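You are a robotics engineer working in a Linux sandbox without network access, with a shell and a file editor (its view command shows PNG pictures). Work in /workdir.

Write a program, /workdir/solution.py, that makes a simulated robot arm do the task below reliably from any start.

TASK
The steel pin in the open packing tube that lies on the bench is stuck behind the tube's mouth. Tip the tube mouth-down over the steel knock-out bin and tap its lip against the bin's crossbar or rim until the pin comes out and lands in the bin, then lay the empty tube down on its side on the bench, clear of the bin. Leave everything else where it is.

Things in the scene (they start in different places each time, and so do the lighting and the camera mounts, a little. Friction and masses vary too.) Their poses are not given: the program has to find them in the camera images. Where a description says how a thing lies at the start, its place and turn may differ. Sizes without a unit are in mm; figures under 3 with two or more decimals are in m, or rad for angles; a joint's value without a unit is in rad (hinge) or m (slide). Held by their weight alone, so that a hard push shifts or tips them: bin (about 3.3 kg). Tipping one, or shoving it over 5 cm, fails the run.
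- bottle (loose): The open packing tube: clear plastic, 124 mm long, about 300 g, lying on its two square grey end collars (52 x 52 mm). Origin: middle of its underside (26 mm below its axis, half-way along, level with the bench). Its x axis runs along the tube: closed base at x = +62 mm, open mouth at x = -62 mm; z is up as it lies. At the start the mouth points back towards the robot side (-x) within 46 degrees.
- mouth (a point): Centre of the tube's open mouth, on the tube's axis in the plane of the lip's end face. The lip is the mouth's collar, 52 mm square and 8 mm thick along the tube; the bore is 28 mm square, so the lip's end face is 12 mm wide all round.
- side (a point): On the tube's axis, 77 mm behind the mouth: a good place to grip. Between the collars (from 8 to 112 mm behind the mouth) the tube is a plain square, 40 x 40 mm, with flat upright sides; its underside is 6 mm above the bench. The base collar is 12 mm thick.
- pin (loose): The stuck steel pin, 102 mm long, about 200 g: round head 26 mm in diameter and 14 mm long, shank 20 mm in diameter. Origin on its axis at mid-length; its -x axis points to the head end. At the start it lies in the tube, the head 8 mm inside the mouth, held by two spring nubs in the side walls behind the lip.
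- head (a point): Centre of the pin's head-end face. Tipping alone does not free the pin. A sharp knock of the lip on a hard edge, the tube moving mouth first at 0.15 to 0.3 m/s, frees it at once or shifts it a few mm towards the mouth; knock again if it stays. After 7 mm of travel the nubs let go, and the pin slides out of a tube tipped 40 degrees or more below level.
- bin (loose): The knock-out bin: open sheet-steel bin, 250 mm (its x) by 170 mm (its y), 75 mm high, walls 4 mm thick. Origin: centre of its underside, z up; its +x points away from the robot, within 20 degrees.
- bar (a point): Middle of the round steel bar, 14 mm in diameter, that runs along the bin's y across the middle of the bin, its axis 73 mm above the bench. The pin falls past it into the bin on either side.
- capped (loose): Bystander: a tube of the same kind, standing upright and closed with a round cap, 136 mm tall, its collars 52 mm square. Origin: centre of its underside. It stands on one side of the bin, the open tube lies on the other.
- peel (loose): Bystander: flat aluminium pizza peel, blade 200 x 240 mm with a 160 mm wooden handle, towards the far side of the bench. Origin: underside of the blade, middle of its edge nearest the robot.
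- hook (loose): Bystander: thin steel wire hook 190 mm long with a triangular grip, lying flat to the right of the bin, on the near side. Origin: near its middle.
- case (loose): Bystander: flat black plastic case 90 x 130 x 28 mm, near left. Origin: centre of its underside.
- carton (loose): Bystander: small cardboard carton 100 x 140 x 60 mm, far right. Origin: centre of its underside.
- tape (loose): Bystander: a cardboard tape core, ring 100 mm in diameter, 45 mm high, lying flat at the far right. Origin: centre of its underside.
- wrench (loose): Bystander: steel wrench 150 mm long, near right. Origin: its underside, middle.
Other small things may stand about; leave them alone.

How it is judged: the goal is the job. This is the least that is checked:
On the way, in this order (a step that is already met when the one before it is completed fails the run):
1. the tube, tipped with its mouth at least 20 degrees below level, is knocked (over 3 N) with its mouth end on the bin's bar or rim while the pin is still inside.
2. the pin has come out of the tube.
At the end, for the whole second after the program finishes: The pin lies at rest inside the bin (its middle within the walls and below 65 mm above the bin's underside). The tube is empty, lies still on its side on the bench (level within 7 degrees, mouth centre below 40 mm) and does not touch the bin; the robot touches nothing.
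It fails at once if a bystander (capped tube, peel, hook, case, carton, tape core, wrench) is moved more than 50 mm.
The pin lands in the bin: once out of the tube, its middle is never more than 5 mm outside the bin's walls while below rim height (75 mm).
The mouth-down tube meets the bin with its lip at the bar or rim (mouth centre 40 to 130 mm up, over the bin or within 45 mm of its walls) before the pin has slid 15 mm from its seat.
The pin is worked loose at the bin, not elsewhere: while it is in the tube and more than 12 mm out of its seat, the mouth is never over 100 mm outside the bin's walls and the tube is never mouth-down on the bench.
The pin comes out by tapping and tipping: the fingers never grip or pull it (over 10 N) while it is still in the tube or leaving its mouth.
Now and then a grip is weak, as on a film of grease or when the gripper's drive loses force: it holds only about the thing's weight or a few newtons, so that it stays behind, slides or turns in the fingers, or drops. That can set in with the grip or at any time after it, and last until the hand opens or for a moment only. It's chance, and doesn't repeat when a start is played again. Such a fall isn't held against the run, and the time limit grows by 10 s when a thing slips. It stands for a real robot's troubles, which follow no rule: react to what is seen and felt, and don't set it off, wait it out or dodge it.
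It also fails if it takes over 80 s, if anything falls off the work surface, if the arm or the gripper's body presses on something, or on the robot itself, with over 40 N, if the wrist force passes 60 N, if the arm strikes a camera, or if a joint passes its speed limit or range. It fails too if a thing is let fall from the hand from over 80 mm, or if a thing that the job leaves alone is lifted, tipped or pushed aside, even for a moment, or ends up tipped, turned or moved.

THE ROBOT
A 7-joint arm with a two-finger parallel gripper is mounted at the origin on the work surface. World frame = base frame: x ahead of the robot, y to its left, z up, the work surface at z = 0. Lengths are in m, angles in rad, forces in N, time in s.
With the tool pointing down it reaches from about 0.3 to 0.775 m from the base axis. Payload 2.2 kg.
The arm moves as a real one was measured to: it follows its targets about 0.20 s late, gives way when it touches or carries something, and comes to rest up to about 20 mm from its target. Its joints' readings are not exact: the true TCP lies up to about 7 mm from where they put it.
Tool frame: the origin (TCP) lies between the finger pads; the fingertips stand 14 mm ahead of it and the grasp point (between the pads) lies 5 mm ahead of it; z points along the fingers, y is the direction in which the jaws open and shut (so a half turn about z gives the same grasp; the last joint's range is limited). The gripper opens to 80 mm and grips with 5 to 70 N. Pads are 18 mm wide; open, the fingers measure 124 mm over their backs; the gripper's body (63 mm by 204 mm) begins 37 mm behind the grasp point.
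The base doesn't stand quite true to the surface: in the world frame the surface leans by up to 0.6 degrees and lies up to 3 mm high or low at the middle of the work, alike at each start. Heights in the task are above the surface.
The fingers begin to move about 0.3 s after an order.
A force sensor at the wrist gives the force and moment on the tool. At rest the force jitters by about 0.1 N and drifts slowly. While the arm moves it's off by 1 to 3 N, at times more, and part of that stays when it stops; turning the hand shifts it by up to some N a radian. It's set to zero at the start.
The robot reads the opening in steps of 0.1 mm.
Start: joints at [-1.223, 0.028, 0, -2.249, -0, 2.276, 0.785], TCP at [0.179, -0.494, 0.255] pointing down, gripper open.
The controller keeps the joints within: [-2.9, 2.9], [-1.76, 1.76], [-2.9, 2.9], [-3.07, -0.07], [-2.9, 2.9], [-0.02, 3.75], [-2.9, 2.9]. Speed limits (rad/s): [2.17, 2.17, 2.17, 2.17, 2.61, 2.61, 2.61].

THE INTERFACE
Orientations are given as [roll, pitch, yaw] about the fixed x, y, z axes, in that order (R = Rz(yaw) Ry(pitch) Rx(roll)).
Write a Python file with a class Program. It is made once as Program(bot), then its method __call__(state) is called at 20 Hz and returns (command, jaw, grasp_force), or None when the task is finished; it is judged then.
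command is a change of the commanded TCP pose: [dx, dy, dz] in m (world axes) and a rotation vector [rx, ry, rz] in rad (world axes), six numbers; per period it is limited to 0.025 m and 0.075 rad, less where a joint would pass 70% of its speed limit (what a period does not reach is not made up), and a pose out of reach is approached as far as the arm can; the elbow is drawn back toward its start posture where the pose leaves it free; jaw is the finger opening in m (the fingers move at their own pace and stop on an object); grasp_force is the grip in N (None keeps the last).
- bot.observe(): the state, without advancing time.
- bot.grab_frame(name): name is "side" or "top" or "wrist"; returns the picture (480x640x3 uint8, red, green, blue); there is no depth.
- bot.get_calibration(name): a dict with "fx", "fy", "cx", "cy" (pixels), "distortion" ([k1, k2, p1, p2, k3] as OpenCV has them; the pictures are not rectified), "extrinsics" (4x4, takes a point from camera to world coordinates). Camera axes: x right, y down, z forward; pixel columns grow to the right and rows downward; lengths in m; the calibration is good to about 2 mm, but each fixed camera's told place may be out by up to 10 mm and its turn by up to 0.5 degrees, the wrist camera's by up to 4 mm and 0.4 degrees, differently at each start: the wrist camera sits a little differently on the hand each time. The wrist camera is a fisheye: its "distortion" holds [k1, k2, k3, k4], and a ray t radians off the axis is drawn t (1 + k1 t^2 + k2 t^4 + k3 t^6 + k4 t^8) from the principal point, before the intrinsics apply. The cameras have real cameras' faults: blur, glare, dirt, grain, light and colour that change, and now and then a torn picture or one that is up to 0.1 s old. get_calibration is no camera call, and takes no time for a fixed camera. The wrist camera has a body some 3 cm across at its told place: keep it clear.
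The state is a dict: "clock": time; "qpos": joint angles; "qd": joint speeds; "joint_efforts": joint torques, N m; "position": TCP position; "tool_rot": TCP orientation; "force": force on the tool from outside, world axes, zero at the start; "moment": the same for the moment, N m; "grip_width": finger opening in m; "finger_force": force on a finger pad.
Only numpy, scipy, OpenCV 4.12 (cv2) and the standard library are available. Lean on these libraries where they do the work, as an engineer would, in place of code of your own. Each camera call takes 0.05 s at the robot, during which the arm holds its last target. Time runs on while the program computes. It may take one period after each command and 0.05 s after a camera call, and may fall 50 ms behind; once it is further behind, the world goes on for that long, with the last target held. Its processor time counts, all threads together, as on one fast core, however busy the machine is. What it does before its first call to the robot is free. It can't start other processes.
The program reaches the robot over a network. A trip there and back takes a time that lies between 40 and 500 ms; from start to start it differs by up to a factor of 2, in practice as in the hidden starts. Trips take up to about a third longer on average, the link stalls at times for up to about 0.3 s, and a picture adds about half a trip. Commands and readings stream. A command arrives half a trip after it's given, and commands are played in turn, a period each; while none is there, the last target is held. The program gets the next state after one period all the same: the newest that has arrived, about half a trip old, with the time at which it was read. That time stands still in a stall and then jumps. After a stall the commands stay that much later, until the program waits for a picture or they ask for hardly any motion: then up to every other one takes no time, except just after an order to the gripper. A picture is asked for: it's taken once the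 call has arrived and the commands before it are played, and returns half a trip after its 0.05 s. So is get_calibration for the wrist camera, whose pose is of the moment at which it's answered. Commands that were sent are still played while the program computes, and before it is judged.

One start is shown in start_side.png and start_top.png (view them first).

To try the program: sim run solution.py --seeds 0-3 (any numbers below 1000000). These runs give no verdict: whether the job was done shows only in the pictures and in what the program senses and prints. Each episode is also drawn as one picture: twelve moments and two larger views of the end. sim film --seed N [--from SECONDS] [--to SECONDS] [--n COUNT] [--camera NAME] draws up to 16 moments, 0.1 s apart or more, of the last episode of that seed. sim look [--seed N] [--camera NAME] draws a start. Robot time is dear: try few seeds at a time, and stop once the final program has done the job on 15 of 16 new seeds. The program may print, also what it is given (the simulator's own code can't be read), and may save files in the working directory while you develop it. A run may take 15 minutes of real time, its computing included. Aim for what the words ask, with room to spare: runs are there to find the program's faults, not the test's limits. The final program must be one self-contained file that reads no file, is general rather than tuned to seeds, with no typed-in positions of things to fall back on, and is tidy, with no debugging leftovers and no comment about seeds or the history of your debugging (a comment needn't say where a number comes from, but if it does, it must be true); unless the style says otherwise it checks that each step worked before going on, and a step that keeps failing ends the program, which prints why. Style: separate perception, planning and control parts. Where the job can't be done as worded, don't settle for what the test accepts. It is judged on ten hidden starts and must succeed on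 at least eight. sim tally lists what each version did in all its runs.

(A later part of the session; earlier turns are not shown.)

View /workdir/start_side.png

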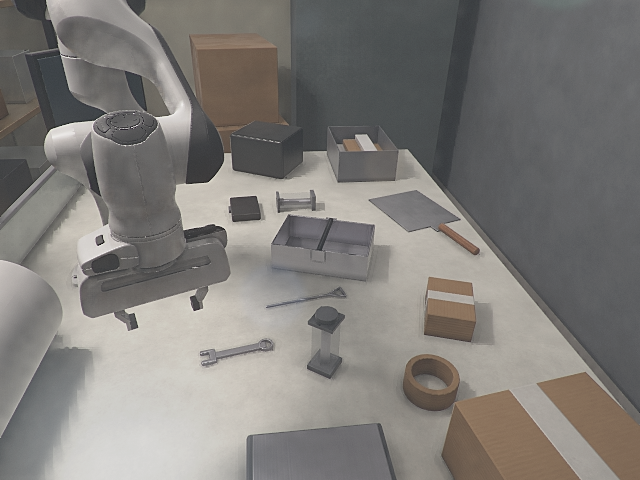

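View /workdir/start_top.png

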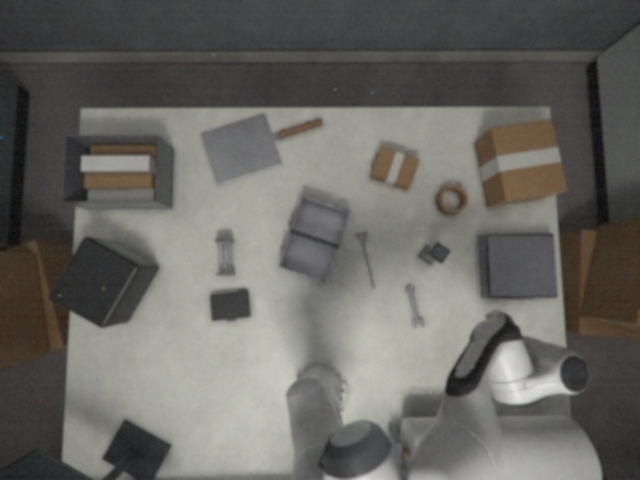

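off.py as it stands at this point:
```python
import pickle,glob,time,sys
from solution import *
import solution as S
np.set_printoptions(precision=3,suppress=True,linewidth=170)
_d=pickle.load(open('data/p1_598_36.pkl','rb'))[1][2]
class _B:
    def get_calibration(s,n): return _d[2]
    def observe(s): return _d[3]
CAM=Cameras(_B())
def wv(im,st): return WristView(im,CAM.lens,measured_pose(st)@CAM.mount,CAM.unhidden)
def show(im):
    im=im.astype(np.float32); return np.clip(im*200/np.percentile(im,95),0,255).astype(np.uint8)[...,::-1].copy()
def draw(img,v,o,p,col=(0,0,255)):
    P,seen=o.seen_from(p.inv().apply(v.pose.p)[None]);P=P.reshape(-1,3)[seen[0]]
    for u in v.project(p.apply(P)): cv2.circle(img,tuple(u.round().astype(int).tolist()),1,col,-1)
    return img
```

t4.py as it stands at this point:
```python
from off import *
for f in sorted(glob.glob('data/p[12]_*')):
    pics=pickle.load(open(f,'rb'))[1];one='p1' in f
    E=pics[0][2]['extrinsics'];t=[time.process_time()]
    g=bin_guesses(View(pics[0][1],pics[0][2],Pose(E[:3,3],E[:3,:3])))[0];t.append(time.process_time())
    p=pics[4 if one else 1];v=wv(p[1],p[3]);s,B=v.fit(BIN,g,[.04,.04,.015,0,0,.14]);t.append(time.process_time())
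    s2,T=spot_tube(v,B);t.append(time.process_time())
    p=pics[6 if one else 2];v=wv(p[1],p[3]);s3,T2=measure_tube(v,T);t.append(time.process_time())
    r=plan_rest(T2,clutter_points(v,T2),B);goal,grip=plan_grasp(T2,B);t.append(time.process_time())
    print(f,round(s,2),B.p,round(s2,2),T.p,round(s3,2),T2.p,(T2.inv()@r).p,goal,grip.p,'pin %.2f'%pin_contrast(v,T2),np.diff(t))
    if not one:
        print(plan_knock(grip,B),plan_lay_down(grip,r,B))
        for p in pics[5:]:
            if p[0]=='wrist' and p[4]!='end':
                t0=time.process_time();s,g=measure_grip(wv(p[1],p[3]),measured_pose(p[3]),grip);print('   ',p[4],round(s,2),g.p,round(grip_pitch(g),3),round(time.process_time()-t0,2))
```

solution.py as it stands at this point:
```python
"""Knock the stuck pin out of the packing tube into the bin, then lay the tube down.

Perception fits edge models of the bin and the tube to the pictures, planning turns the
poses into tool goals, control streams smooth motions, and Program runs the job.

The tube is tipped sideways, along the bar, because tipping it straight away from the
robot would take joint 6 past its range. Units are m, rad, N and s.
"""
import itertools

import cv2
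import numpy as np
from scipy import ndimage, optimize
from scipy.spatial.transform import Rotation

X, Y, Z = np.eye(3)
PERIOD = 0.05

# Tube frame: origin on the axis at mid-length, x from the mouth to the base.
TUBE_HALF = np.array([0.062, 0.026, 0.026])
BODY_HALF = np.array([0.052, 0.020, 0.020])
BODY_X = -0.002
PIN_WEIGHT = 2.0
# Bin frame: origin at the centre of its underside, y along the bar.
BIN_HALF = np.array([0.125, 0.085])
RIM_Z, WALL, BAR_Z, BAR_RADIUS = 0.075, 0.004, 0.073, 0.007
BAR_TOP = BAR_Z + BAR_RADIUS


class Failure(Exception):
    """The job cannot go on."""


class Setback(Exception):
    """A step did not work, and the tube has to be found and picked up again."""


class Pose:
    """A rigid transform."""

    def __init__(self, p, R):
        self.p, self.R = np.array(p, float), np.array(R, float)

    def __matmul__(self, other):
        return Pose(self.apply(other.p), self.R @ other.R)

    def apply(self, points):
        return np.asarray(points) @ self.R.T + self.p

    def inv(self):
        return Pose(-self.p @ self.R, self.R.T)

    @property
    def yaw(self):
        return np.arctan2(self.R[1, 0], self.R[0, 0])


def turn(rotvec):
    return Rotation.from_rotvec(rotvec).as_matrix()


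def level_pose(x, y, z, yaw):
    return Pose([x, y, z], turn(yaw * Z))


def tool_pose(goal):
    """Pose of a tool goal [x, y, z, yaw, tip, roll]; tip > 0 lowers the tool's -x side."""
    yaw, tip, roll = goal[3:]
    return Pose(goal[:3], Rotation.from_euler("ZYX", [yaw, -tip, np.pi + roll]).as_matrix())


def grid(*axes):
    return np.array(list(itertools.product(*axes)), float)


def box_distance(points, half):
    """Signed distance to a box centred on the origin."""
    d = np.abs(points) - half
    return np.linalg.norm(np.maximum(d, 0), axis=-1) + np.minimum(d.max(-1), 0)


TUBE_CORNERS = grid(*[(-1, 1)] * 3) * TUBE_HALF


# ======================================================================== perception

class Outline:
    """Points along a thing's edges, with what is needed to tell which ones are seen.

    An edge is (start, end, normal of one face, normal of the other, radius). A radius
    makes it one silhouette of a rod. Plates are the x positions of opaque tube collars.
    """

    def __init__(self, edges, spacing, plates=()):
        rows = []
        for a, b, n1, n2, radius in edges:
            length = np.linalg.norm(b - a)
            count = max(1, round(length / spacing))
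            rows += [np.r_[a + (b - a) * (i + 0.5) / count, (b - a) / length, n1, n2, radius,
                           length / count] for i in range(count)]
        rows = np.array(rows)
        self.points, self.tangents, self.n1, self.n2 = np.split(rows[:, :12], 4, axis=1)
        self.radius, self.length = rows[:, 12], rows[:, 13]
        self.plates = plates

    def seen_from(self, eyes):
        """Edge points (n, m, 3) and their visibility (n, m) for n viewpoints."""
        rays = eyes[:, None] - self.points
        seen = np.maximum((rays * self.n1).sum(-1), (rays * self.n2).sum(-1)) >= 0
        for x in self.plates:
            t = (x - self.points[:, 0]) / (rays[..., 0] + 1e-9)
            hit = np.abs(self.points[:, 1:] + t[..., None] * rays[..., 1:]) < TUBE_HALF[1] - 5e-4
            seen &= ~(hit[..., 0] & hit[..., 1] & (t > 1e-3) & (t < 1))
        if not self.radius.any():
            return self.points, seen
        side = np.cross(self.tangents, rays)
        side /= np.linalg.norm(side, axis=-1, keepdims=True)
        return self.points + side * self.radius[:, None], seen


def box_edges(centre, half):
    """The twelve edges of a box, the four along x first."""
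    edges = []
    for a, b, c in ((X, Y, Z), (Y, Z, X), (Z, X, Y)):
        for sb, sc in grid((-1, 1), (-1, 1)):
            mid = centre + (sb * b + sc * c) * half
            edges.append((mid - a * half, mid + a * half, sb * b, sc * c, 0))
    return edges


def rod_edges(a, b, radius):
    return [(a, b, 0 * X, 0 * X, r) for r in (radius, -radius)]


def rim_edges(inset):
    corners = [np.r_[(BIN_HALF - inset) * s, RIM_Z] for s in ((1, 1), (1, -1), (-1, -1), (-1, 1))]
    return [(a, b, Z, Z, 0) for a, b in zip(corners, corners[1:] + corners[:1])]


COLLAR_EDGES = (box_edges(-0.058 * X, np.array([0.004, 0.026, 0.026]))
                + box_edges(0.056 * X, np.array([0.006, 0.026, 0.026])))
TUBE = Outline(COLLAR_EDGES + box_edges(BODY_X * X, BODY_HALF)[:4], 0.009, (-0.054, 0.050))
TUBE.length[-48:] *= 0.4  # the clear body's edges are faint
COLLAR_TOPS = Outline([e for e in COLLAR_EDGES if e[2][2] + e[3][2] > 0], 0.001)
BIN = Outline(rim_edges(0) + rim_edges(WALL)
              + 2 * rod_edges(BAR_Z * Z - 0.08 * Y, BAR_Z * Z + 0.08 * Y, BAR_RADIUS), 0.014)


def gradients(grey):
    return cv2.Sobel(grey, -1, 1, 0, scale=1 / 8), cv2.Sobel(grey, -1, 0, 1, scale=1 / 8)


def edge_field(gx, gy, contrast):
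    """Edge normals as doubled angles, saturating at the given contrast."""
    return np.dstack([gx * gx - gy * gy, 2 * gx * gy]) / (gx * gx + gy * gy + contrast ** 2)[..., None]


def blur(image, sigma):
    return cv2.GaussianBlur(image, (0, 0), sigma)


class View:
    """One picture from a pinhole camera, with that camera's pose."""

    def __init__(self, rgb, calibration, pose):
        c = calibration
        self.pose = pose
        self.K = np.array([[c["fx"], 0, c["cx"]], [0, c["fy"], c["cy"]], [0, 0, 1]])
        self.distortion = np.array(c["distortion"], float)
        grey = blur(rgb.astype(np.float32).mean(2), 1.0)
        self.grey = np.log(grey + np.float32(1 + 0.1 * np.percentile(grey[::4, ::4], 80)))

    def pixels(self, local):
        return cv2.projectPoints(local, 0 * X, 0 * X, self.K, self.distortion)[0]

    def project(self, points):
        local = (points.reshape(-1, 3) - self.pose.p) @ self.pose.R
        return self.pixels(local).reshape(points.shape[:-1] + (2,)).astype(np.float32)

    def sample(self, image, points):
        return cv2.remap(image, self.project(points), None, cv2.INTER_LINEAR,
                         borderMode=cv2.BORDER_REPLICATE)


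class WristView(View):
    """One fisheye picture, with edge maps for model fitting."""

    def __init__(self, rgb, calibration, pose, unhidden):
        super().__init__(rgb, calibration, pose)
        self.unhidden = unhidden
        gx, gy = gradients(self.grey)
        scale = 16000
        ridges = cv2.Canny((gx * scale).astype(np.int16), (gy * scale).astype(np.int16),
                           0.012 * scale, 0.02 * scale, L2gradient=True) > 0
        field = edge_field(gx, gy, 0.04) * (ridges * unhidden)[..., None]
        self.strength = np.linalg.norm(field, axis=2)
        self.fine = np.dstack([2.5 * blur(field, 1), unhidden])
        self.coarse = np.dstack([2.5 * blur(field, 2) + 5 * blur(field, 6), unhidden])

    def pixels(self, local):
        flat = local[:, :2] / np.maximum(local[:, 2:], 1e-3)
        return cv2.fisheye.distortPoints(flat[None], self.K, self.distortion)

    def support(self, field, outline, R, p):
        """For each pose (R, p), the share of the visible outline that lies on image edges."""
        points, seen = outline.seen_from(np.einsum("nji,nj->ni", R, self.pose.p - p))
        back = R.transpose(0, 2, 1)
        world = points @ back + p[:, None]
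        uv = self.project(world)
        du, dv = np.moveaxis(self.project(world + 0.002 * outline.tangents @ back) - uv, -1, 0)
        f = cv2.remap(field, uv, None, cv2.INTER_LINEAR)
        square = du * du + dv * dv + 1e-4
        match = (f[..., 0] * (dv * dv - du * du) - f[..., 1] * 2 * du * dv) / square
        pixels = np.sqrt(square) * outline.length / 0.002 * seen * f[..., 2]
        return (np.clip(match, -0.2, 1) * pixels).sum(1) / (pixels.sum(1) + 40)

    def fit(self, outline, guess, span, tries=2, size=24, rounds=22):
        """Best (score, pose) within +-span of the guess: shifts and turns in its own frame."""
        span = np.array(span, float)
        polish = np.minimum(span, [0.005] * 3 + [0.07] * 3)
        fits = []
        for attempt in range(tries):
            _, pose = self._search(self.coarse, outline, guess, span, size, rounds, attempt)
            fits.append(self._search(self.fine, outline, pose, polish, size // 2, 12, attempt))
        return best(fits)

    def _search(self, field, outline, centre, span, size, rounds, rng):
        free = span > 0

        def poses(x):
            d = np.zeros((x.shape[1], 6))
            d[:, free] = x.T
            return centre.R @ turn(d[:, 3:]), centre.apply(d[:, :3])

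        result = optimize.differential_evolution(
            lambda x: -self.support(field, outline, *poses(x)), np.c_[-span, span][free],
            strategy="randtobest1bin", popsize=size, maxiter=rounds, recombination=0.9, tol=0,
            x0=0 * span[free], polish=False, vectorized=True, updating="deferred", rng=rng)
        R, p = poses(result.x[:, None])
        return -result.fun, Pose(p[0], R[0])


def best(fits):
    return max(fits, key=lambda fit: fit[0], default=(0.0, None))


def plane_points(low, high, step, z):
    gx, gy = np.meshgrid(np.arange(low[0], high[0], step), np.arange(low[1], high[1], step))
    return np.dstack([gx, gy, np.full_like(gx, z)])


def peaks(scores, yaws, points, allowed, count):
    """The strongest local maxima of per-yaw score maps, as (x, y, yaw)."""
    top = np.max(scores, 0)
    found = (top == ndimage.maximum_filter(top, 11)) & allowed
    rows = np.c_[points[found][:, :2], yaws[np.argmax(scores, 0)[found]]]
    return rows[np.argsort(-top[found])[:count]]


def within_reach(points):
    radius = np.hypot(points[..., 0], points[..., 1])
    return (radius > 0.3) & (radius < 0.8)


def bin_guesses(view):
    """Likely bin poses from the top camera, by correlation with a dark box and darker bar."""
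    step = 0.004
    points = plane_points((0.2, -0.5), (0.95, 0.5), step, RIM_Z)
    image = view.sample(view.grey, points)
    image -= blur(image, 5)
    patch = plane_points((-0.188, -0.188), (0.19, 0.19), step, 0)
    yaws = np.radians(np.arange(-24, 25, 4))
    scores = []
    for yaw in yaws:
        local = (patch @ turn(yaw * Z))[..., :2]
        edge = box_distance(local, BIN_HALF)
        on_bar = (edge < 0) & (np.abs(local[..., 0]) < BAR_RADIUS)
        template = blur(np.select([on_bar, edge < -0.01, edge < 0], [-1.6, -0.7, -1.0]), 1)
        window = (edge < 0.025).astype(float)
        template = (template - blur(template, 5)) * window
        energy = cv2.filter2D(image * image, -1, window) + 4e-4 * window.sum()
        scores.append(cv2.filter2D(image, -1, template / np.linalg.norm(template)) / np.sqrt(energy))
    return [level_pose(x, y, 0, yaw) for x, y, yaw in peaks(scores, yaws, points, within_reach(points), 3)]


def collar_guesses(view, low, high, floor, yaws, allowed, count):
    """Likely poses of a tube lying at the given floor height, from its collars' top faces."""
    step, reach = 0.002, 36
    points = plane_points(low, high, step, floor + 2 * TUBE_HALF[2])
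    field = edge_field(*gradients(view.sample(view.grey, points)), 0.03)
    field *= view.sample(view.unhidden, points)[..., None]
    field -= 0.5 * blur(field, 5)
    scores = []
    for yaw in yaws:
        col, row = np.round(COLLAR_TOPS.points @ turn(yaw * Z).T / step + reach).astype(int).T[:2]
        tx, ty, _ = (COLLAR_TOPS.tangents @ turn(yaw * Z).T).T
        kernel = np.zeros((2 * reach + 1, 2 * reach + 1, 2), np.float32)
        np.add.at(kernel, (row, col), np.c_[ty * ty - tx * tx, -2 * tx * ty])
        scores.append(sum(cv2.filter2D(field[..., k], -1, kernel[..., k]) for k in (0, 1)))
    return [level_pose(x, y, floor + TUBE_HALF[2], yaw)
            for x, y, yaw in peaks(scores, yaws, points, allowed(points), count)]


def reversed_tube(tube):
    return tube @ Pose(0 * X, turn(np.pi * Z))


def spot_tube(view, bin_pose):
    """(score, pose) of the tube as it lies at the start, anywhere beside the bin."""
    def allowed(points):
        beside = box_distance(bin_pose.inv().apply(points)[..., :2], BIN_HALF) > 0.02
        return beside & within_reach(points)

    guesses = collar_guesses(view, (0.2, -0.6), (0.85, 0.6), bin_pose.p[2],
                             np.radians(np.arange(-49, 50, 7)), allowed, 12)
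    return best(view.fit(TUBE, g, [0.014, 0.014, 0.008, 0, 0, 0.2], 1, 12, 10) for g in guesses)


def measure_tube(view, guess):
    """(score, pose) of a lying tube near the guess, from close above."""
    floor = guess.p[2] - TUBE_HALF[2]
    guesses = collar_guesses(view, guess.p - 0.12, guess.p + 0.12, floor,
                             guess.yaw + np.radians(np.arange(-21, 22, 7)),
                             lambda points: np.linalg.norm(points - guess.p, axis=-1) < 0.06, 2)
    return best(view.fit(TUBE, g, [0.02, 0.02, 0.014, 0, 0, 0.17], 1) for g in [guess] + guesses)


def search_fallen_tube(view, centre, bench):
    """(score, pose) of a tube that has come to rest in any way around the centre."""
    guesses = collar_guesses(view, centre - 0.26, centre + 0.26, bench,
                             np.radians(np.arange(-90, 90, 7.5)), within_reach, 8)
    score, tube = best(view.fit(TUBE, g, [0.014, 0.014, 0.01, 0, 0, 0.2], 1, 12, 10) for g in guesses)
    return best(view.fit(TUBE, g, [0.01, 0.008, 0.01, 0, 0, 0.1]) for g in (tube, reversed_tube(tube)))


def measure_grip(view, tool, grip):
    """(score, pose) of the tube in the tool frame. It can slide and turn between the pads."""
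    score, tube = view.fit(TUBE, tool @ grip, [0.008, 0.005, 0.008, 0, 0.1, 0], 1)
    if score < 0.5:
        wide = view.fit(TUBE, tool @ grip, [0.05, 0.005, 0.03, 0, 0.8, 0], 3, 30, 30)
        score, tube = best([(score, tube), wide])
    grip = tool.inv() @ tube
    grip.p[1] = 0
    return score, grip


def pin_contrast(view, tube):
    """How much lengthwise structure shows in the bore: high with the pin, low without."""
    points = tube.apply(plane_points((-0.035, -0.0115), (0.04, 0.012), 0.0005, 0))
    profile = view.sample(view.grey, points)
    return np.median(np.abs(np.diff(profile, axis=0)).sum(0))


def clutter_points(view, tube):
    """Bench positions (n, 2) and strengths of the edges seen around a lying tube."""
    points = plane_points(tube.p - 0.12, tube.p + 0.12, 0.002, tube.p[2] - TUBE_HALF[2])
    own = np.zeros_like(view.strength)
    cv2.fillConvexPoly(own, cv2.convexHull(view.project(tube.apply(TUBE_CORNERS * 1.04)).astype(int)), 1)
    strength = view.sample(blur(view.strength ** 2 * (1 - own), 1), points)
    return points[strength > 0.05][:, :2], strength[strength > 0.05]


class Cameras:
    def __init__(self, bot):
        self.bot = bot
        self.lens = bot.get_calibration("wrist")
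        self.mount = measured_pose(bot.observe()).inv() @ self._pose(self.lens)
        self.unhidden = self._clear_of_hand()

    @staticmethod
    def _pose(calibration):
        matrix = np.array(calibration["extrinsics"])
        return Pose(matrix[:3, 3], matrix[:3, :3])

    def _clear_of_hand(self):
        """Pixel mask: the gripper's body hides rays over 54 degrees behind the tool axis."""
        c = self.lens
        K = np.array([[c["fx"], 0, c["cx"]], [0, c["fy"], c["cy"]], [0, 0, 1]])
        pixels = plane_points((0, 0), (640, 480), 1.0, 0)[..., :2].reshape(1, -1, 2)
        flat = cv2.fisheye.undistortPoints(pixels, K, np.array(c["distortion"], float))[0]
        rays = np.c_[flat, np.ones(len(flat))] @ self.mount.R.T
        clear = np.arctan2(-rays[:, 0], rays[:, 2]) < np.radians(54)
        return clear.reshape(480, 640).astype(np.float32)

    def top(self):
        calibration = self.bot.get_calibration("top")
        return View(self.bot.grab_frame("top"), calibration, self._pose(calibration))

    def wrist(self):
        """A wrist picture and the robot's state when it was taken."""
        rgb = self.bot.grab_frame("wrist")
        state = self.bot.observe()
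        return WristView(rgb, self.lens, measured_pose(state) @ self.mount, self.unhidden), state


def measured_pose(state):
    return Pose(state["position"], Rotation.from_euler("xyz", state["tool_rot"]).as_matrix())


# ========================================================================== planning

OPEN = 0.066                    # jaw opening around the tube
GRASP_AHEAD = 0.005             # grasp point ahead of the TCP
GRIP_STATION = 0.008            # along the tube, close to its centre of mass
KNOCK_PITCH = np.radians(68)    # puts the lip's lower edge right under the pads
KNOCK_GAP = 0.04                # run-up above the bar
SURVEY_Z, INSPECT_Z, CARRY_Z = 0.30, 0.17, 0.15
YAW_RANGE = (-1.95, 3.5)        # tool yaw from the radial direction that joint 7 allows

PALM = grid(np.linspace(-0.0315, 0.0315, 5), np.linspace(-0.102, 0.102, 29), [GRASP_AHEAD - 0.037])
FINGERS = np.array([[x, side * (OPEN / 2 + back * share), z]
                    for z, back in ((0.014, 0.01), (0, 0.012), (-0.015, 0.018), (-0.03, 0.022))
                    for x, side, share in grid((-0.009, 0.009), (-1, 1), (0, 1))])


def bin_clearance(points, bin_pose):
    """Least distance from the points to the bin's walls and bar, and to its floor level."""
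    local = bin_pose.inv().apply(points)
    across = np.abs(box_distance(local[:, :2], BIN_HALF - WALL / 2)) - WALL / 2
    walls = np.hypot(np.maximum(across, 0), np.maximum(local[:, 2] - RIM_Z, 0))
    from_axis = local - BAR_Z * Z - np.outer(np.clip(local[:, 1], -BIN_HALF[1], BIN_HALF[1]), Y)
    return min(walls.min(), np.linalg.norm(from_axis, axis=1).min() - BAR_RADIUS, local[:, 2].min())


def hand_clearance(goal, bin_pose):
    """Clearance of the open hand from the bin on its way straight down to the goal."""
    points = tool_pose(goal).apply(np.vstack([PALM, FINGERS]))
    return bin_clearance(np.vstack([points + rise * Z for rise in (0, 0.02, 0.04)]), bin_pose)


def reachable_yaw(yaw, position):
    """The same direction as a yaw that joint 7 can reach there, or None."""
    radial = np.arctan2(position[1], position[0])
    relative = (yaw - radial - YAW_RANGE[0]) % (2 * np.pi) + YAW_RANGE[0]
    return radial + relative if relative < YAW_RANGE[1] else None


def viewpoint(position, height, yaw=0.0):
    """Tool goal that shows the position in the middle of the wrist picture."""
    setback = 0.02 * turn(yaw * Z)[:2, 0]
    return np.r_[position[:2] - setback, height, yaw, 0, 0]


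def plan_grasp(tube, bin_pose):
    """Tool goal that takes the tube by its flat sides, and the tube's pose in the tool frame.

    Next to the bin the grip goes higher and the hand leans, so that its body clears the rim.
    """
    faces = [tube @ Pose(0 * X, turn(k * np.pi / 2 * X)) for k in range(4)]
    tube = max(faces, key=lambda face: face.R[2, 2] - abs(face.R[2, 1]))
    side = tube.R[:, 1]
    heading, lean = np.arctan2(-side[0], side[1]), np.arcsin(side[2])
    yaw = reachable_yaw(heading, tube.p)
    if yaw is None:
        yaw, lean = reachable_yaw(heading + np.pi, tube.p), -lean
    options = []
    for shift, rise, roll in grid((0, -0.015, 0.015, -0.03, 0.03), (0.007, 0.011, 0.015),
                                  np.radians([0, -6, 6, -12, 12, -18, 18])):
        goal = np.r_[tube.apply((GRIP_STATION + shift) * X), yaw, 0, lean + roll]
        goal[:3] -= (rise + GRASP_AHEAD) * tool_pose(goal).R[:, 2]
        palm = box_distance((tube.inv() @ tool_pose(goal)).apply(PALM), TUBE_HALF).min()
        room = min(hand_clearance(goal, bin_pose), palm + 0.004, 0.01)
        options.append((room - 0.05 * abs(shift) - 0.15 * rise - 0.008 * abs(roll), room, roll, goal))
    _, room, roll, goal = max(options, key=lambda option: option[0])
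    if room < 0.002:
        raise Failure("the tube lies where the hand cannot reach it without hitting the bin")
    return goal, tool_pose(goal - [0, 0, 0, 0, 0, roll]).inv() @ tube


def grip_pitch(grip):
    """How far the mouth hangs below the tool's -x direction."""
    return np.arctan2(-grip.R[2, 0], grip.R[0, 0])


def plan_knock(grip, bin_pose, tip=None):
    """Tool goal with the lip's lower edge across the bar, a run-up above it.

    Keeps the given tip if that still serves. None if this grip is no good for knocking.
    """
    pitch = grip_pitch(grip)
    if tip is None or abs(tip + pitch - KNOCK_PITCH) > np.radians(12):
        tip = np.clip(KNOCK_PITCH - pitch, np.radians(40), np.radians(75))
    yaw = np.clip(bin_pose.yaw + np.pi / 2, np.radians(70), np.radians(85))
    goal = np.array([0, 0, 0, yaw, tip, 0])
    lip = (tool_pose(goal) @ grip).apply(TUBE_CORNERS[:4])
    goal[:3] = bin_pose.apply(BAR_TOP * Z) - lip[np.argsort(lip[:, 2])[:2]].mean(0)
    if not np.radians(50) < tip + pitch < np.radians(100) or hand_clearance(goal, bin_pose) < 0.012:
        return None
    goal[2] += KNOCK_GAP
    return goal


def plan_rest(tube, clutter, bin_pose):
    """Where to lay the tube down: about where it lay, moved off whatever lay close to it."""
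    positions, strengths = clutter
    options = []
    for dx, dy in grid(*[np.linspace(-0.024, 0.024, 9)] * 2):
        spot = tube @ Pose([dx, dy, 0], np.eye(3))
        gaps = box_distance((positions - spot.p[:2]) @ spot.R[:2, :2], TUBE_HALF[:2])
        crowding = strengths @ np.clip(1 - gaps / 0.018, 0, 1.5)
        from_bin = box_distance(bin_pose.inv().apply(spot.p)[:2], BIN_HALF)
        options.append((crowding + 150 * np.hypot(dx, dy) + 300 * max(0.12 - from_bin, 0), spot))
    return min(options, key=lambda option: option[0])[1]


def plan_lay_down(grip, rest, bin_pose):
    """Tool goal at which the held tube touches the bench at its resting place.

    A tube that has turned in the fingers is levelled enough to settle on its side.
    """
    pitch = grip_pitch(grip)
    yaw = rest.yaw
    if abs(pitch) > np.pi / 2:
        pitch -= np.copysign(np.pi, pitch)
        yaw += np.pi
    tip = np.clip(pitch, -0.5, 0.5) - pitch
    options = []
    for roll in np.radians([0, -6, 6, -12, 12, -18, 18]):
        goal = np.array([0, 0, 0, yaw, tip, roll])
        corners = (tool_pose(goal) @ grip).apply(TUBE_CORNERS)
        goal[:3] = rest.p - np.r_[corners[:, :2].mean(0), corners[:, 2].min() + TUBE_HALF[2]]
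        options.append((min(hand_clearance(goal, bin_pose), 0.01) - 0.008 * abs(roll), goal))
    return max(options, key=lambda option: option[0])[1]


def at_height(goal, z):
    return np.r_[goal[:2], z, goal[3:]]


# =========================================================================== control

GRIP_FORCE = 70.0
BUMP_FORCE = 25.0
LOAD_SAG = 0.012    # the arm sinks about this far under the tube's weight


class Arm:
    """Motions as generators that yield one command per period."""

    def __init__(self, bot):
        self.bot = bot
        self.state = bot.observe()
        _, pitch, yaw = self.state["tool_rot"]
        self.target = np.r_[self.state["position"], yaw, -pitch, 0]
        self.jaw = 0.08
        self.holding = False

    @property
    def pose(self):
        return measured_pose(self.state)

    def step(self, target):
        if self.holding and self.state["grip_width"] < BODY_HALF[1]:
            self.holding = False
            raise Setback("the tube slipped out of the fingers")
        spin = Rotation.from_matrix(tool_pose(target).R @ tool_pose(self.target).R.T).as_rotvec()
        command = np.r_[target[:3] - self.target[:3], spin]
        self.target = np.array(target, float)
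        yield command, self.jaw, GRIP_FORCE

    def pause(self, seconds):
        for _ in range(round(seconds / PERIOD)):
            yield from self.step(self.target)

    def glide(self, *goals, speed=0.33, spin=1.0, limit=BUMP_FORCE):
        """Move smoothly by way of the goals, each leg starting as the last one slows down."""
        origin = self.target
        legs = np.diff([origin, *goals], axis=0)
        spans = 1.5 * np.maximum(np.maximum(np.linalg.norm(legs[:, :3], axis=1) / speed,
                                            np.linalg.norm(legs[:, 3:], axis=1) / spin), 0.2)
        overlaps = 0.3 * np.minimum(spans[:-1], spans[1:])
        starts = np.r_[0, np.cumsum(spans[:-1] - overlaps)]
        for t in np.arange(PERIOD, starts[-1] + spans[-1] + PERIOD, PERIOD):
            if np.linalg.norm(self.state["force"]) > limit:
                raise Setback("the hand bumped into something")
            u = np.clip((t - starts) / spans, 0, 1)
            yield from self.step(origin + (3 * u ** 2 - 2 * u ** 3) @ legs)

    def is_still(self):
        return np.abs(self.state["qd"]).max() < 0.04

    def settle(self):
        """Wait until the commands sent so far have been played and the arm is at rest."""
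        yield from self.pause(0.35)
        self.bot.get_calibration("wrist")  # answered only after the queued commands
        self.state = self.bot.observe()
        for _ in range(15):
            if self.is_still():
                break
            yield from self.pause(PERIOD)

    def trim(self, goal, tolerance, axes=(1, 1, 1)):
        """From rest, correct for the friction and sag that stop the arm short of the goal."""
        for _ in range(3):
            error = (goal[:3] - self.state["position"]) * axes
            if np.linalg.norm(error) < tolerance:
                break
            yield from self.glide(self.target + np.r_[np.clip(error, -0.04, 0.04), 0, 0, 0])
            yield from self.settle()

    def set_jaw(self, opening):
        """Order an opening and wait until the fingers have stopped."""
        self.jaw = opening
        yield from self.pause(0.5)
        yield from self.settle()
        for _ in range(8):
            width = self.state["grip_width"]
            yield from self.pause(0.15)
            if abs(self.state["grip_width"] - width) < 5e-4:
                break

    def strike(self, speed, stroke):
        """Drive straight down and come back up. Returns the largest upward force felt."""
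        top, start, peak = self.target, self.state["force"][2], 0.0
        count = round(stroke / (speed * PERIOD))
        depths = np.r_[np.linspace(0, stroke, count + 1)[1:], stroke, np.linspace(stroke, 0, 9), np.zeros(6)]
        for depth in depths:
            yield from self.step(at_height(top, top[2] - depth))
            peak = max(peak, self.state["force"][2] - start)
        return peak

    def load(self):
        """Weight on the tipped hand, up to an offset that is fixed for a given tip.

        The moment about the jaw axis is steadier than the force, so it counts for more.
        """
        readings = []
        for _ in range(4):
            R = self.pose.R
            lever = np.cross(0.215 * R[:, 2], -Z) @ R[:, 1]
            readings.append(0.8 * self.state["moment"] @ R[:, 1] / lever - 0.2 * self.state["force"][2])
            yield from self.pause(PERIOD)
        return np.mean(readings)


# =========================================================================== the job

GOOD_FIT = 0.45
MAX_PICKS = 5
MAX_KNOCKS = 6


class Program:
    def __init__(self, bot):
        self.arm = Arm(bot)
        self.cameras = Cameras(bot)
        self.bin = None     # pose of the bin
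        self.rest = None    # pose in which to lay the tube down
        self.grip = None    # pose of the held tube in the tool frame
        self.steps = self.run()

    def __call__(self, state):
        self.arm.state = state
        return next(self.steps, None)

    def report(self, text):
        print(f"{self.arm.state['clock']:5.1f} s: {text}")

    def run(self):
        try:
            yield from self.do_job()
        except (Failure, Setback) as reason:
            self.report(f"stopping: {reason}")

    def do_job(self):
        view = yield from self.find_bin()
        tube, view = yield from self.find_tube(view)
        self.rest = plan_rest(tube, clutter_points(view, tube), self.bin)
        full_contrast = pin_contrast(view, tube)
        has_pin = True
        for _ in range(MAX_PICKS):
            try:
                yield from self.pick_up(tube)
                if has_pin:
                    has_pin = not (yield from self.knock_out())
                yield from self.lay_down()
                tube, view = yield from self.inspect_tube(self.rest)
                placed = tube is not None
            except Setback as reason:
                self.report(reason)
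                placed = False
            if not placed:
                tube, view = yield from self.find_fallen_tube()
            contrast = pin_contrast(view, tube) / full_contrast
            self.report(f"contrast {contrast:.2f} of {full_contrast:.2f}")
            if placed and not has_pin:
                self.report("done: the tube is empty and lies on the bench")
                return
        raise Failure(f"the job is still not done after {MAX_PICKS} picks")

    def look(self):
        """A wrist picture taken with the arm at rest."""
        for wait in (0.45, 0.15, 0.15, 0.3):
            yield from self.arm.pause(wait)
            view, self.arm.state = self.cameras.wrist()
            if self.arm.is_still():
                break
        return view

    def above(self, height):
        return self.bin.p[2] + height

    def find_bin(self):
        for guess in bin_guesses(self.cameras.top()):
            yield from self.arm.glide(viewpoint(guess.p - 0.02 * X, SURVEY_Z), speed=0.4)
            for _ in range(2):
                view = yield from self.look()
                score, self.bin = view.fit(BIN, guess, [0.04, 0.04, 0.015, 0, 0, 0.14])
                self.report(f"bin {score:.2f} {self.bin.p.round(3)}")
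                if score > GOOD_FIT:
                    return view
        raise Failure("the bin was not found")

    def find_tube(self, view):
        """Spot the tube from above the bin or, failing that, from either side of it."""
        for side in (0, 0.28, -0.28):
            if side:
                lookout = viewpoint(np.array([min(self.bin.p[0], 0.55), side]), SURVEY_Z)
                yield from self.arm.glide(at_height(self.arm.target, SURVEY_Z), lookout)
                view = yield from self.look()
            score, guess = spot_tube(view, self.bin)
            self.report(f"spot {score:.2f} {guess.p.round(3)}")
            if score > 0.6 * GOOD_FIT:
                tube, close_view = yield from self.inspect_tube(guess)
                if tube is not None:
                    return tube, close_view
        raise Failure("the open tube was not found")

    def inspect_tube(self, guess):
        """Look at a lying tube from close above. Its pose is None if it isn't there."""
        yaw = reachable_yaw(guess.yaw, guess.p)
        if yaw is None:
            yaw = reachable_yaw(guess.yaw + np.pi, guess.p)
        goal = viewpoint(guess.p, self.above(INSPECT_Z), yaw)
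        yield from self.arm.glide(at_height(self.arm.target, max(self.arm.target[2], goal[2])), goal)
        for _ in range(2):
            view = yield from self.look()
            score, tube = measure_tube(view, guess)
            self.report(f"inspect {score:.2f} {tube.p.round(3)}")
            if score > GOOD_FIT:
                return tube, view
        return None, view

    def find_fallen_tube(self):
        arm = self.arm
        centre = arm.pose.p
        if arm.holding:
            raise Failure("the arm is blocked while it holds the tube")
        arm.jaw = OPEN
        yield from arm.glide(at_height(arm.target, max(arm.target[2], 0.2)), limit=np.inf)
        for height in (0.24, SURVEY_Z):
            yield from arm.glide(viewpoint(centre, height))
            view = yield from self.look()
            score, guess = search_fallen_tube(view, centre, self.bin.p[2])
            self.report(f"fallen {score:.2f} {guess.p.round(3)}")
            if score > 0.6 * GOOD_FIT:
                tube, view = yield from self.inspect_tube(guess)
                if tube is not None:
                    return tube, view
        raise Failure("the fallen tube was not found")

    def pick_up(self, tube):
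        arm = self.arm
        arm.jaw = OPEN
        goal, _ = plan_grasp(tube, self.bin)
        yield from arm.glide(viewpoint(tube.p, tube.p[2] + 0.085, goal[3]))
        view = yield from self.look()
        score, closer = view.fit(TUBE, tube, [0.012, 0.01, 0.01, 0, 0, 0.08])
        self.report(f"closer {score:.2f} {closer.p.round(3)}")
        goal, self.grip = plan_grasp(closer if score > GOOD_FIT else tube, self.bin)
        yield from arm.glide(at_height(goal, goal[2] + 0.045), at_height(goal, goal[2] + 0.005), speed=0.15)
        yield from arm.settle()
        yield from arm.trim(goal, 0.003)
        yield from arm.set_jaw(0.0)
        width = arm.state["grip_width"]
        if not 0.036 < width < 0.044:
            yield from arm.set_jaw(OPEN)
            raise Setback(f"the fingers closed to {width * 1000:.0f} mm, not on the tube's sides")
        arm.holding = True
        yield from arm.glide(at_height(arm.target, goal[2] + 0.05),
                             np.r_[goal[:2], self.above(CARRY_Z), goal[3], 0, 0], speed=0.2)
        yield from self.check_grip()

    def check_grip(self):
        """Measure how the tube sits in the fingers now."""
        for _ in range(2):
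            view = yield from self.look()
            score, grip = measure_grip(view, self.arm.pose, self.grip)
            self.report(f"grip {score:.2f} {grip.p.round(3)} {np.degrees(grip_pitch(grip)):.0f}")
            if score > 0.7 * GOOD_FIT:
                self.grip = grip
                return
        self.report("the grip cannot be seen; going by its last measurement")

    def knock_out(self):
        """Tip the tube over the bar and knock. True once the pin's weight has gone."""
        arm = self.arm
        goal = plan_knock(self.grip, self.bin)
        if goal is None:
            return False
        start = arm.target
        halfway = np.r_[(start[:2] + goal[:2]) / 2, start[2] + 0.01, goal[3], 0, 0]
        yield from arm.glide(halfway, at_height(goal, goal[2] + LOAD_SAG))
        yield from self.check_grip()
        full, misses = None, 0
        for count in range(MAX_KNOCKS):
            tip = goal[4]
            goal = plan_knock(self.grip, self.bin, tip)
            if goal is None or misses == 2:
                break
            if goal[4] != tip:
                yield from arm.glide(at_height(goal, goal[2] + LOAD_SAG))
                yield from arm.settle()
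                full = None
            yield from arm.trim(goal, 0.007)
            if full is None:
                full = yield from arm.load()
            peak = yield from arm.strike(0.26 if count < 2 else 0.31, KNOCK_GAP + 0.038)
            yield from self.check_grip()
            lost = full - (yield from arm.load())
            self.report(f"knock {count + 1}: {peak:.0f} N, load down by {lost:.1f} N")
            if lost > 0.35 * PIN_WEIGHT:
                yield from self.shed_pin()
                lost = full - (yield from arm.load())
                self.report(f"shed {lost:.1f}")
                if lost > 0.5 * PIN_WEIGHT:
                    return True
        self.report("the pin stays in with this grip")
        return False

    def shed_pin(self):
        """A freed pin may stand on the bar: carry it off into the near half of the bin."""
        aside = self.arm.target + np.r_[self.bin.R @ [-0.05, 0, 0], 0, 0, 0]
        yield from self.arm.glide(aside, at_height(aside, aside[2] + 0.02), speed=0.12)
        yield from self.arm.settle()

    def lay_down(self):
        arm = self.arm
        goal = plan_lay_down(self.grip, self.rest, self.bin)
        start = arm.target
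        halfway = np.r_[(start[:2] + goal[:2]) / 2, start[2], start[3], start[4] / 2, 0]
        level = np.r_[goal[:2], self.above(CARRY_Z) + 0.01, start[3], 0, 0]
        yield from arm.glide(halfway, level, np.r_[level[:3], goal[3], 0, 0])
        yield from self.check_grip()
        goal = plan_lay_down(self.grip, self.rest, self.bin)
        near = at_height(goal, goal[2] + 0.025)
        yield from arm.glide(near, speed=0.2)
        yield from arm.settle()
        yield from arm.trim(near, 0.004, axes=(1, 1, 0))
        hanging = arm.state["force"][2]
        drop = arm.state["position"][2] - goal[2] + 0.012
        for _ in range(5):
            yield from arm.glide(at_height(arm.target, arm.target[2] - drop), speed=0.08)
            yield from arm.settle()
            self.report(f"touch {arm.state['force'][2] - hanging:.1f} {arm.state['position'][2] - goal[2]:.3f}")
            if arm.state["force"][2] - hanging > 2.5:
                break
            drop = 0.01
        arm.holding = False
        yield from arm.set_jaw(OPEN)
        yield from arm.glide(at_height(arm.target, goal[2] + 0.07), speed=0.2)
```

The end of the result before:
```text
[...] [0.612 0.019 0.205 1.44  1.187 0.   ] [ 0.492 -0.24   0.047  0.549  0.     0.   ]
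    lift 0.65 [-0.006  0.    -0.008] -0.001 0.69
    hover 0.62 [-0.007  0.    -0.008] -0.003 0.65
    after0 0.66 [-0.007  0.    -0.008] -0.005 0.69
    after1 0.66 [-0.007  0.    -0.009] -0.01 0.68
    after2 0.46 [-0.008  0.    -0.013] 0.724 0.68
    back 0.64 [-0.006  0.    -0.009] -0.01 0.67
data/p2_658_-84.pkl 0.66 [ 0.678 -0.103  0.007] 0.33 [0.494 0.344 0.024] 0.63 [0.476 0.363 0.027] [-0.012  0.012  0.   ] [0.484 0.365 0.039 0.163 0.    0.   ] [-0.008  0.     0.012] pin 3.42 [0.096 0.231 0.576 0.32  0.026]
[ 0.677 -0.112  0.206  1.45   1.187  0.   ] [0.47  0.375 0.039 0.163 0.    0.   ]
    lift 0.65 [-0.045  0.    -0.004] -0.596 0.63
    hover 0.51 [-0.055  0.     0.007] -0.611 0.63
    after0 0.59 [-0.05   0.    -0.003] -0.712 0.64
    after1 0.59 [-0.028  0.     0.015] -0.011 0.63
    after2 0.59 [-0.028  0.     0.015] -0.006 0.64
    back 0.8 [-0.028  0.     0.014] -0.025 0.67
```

```bash
cd /workdir; cat > t5.py <<'E'
from off import *
out=[]
for f,truth in(('p2_658_-84',[-.028,0,.015]),('p2_598_36',[-.007,0,-.008])):
  pics=pickle.load(open(f'data/{f}.pkl','rb'))[1]
  F=np.diag([1,-1,-1.])
  for p in pics[5:]:
    if p[0]=='wrist' and p[4] in('lift','hover','after2'):
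        v=wv(p[1],p[3]);tool=measured_pose(p[3])
        s,g=v.fit(TUBE,tool@Pose([-.008,0,.012],F),[0.05, 0.005, 0.03, 0, 0.8, 0], 3, 30, 30)
        s2,g2=v.fit(TUBE,tool@Pose(truth,F),[0.005, 0.005, 0.005, 0, 0.08, 0])
        print(s,s2)
        out.append(draw(draw(show(p[1]),v,TUBE,g),v,TUBE,g2,(0,255,0)))
        out[-1][v.strength>.2,0]=255
cv2.imwrite('m.png',np.vstack([np.hstack(out[:3]),np.hstack(out[3:])]))
E
python3 t5.py
```

View /workdir/m.png

```text
0.6478297962804731 0.7002083800762308
0.5145994481010906 0.5020868639681638
0.5938068780997551 0.6000876777872299
0.6472782267300028 0.6553194373170221
0.6188390932096393 0.668867925235426
0.46179331222655484 0.6675626827929819
```

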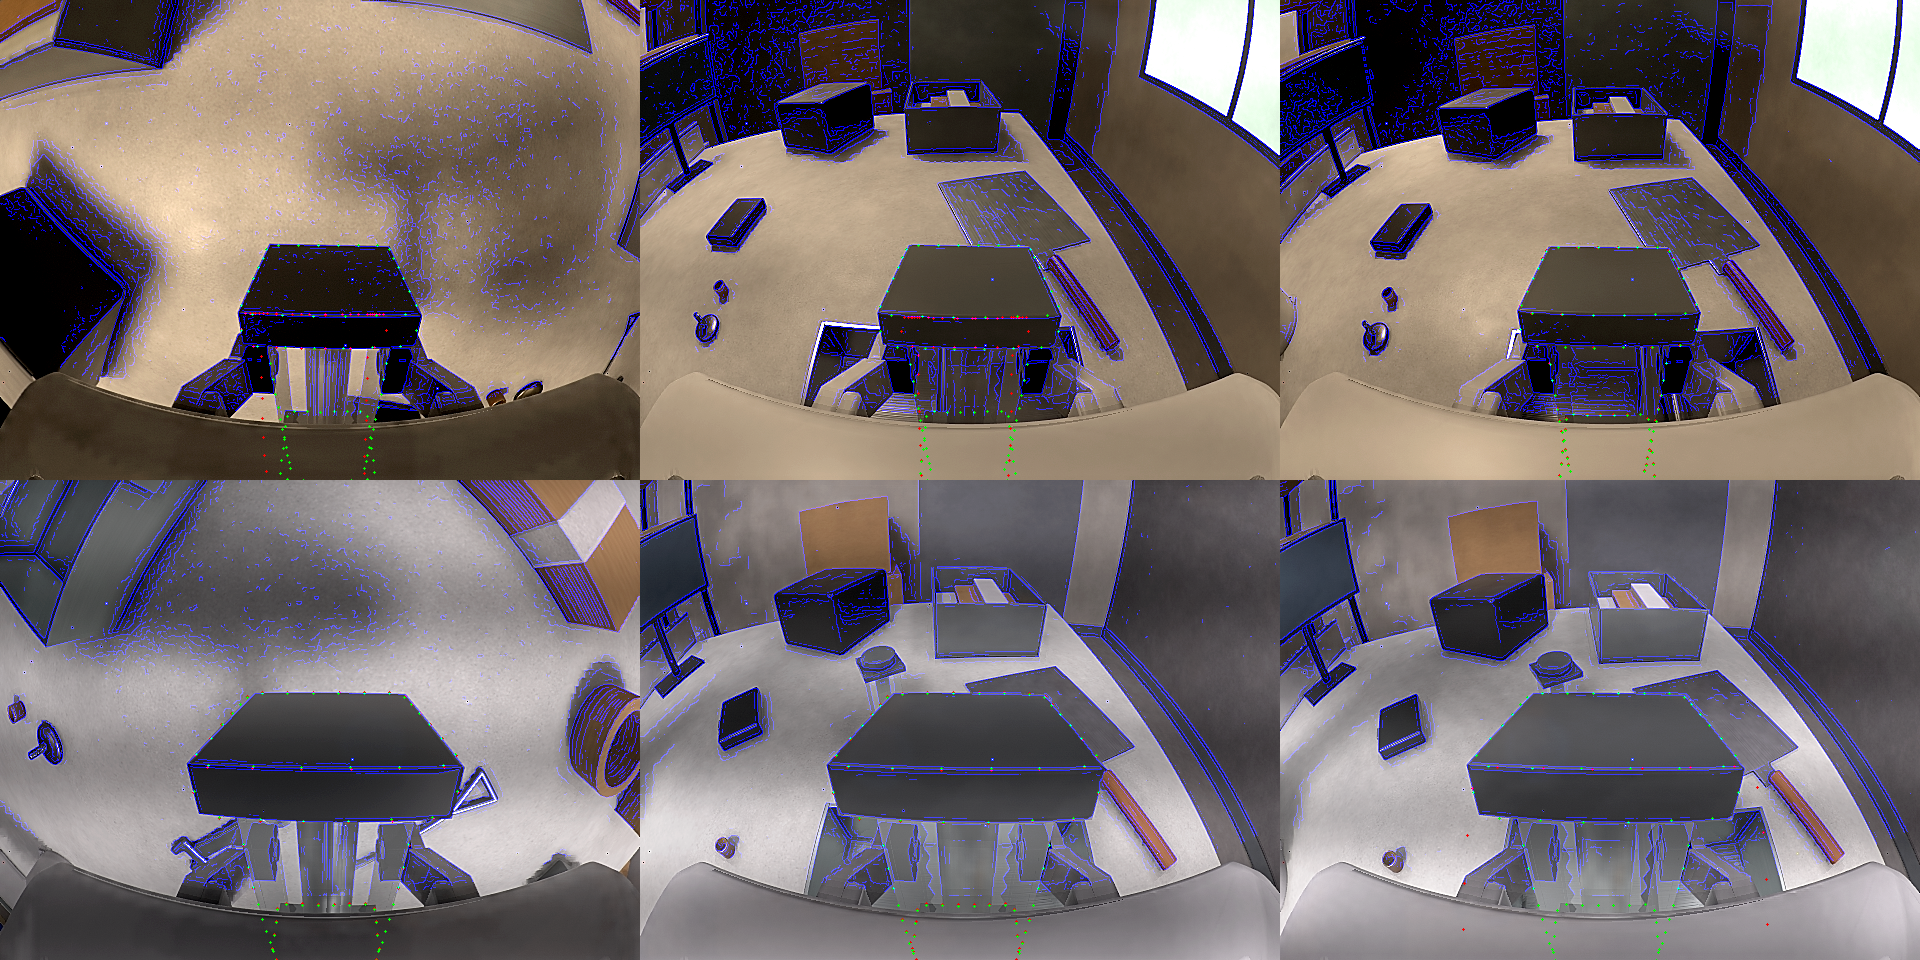

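```bash
cd /workdir; python3 - <<'E'
s=open('solution.py').read()
s=s.replace('''    makes it one silhouette of a rod. Plates are the x positions of opaque tube collars.
    """

    def __init__(self, edges, spacing, plates=()):''','''    makes it one silhouette of a rod. Plates are the x positions of opaque tube collars.
    A fit feels edges from about `capture` pixels away, and counts `slack` pixels of
    outline as unmatched, which favours the poses that explain more of the picture.
    """

    def __init__(self, edges, spacing, plates=(), capture=6, slack=40):''')
s=s.replace("        self.plates = plates\n","        self.plates, self.capture, self.slack = plates, capture, slack\n")
s=s.replace('''        """Edge points (n, m, 3) and their visibility (n, m) for n viewpoints."""
        rays = eyes[:, None] - self.points
        seen = np.maximum((rays * self.n1).sum(-1), (rays * self.n2).sum(-1)) >= 0
''','''        """Edge points (n, m, 3) and their visibility (n, m) for n viewpoints."""
        rays = eyes[:, None] - self.points
        facing = np.maximum(*(eyes @ n.T - (self.points * n).sum(1) for n in (self.n1, self.n2)))
        seen = np.clip(facing / (0.15 * np.linalg.norm(eyes, axis=1, keepdims=True)), 0, 1)
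''')
s=s.replace('''            hit = np.abs(self.points[:, 1:] + t[..., None] * rays[..., 1:]) < TUBE_HALF[1] - 5e-4
            seen &= ~(hit[..., 0] & hit[..., 1] & (t > 1e-3) & (t < 1))''','''            y, z = (np.abs(self.points[:, k] + t * rays[..., k]) for k in (1, 2))
            seen[(np.maximum(y, z) < TUBE_HALF[1] - 5e-4) & (t > 1e-3) & (t < 1)] = 0''')
s=s.replace("* self.radius[:, None], seen","* self.radius[:, None], np.where(self.radius, 1.0, seen)")
s=s.replace('''TUBE = Outline(COLLAR_EDGES + box_edges(BODY_X * X, BODY_HALF)[:4], 0.009, (-0.054, 0.050))
TUBE.length[-48:] *= 0.4  # the clear body's edges are faint
''','''BODY_EDGES = box_edges(BODY_X * X, BODY_HALF)[:4]
COLLAR_FACES = (-0.054, 0.050)
TUBE = Outline([(COLLAR_EDGES, 0.009, 1), (BODY_EDGES, 0.018, 0.4)], COLLAR_FACES)
HELD_TUBE = Outline([(COLLAR_EDGES, 0.009, 1), (BODY_EDGES, 0.012, 0.4)], COLLAR_FACES, 16, 500)
''')
s=s.replace("Outline([e for e in COLLAR_EDGES if e[2][2] + e[3][2] > 0], 0.001)","Outline([([e for e in COLLAR_EDGES if e[2][2] + e[3][2] > 0], 0.001, 1)])")
s=s.replace('''BIN = Outline(rim_edges(0) + rim_edges(WALL)
              + 2 * rod_edges(BAR_Z * Z - 0.08 * Y, BAR_Z * Z + 0.08 * Y, BAR_RADIUS), 0.014)''','''BIN = Outline([(rim_edges(0) + rim_edges(WALL), 0.018, 1),
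               (rod_edges(BAR_Z * Z - 0.08 * Y, BAR_Z * Z + 0.08 * Y, BAR_RADIUS), 0.014, 2)])''')
s=s.replace('''    An edge is (start''','''    It is made of groups (edges, point spacing, weight).
    An edge is (start''')
s=s.replace('''edges, spacing, plates=(), capture=6, slack=40):
        rows = []
        for a, b, n1, n2, radius in edges:
            length = np.linalg.norm(b - a)
            count = max(1, round(length / spacing))
            rows += [np.r_[a + (b - a) * (i + 0.5) / count, (b - a) / length, n1, n2, radius,
                           length / count] for i in range(count)]''','''groups, plates=(), capture=6, slack=40):
        rows = []
        for edges, spacing, weight in groups:
            for a, b, n1, n2, radius in edges:
                length = np.linalg.norm(b - a)
                count = max(1, round(length / spacing))
                rows += [np.r_[a + (b - a) * (i + 0.5) / count, (b - a) / length, n1, n2, radius,
                               weight * length / count] for i in range(count)]''')
s=s.replace('''        self.fine = np.dstack([2.5 * blur(field, 1), unhidden])
        self.coarse = np.dstack([2.5 * blur(field, 2) + 5 * blur(field, 6), unhidden])
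''','''        self.edges, self.spreads = field, {}

    def spread(self, *sigmas):
        """The edge field widened to the given scales, with the hand mask as a third channel."""
        if sigmas not in self.spreads:
            field = sum(2.5 * s * blur(self.edges, s) for s in sigmas) / len(sigmas)
            self.spreads[sigmas] = np.dstack([field, self.unhidden])
        return self.spreads[sigmas]
''')
s=s.replace("(pixels.sum(1) + 40)","(pixels.sum(1) + outline.slack)")
s=s.replace('''        fits = []
        for attempt''','''        coarse = self.spread(outline.capture / 3, outline.capture)
        fine = self.spread(outline.capture / 6)
        fits = []
        for attempt''').replace("self._search(self.coarse","self._search(coarse").replace("self._search(self.fine","self._search(fine")
s=s.replace('''    score, tube = view.fit(TUBE, tool @ grip, [0.008, 0.005, 0.008, 0, 0.1, 0], 1)
    if score < 0.5:
        wide = view.fit(TUBE, tool @ grip, [0.05, 0.005, 0.03, 0, 0.8, 0], 3, 30, 30)
        score, tube = best([(score, tube), wide])''','''    score, tube = view.fit(HELD_TUBE, tool @ grip, [0.008, 0.005, 0.008, 0, 0.1, 0], 1, 16, 15)
    if score < 0.4:
        wide = [view.fit(HELD_TUBE, tool @ grip @ Pose(0 * X, turn(-pitch * Y)),
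                         [0.048, 0.005, 0.025, 0, 0.35, 0], 1, 24, 22) for pitch in (0, 0, 0.3, -0.3, 0.6, -0.6)]
        score, tube = best([(score, tube)] + wide)''')
open('solution.py','w').write(s)
s=open('off.py').read().replace("[seen[0]]","[seen[0]>.3]");open('off.py','w').write(s)
E
OMP_NUM_THREADS=1 OPENBLAS_NUM_THREADS=1 python3 t4.py
```

```text
data/p1_446_-28.pkl 0.68 [ 0.465 -0.036  0.005] 0.52 [ 0.362 -0.335  0.031] 0.57 [ 0.363 -0.335  0.035] [ 0.    -0.012  0.   ] [ 0.37  -0.332  0.047  0.436  0.     0.   ] [-0.008  0.     0.012] pin 1.16 [0.097 0.18  0.493 0.232 0.026]
data/p1_530_-4.pkl 0.65 [ 0.53  -0.016  0.006] 0.43 [ 0.565 -0.308  0.039] 0.62 [ 0.563 -0.308  0.033] [-0.012  0.006  0.   ] [ 0.568 -0.314  0.045 -0.814  0.     0.   ] [-0.008 -0.     0.012] pin 1.86 [0.095 0.16  0.487 0.232 0.029]
data/p1_598_36.pkl 0.67 [0.613 0.028 0.006] 0.58 [ 0.489 -0.234  0.035] 0.57 [ 0.492 -0.234  0.036] [-0.012 -0.012  0.   ] [ 0.499 -0.23   0.048  0.547  0.     0.   ] [-0.008  0.     0.012] pin 2.18 [0.088 0.17  0.477 0.237 0.029]
data/p1_658_-84.pkl 0.65 [ 0.678 -0.102  0.007] 0.38 [0.491 0.345 0.021] 0.66 [0.477 0.362 0.028] [-0.012  0.012  0.   ] [0.485 0.363 0.04  0.158 0.    0.   ] [-0.008  0.     0.012] pin 3.83 [0.09  0.164 0.474 0.23  0.024]
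data/p2_598_36.pkl 0.67 [0.613 0.028 0.006] 0.56 [ 0.488 -0.235  0.033] 0.61 [ 0.492 -0.232  0.035] [-0.012 -0.006  0.   ] [ 0.499 -0.228  0.047  0.547  0.     0.   ] [-0.008  0.     0.012] pin 2.97 [0.088 0.162 0.466 0.233 0.027]
[0.611 0.019 0.205 1.441 1.187 0.   ] [ 0.492 -0.239  0.047  0.547  0.     0.   ]
    lift 0.44 [-0.009  0.    -0.001] 0.038 0.07
    hover 0.61 [-0.006  0.    -0.009] -0.015 0.53
    after0 0.42 [-0.009  0.     0.001] 0.044 0.08
    after1 0.41 [-0.01   0.     0.001] 0.035 0.1
    after2 0.63 [-0.007  0.    -0.009] -0.012 0.56
    back 0.45 [-0.009  0.    -0.   ] 0.044 0.09
data/p2_658_-84.pkl 0.66 [ 0.678 -0.103  0.006] 0.41 [0.489 0.348 0.02 ] 0.65 [0.476 0.363 0.027] [-0.012  0.012  0.   ] [0.483 0.365 0.039 0.163 0.    0.   ] [-0.008  0.     0.012] pin 3.46 [0.097 0.179 0.499 0.246 0.027]
[ 0.677 -0.112  0.206  1.453  1.187  0.   ] [0.47  0.375 0.039 0.163 0.    0.   ]
    lift 0.54 [-0.027  0.     0.014] -0.02 0.54
    hover 0.46 [-0.028  0.     0.014] -0.008 0.55
    after0 0.47 [-0.028  0.     0.016] 0.014 0.54
    after1 0.52 [-0.028  0.     0.016] -0.004 0.54
    after2 0.52 [-0.029  0.     0.016] -0.005 0.53
    back 0.56 [-0.027  0.     0.014] -0.022 0.51
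```

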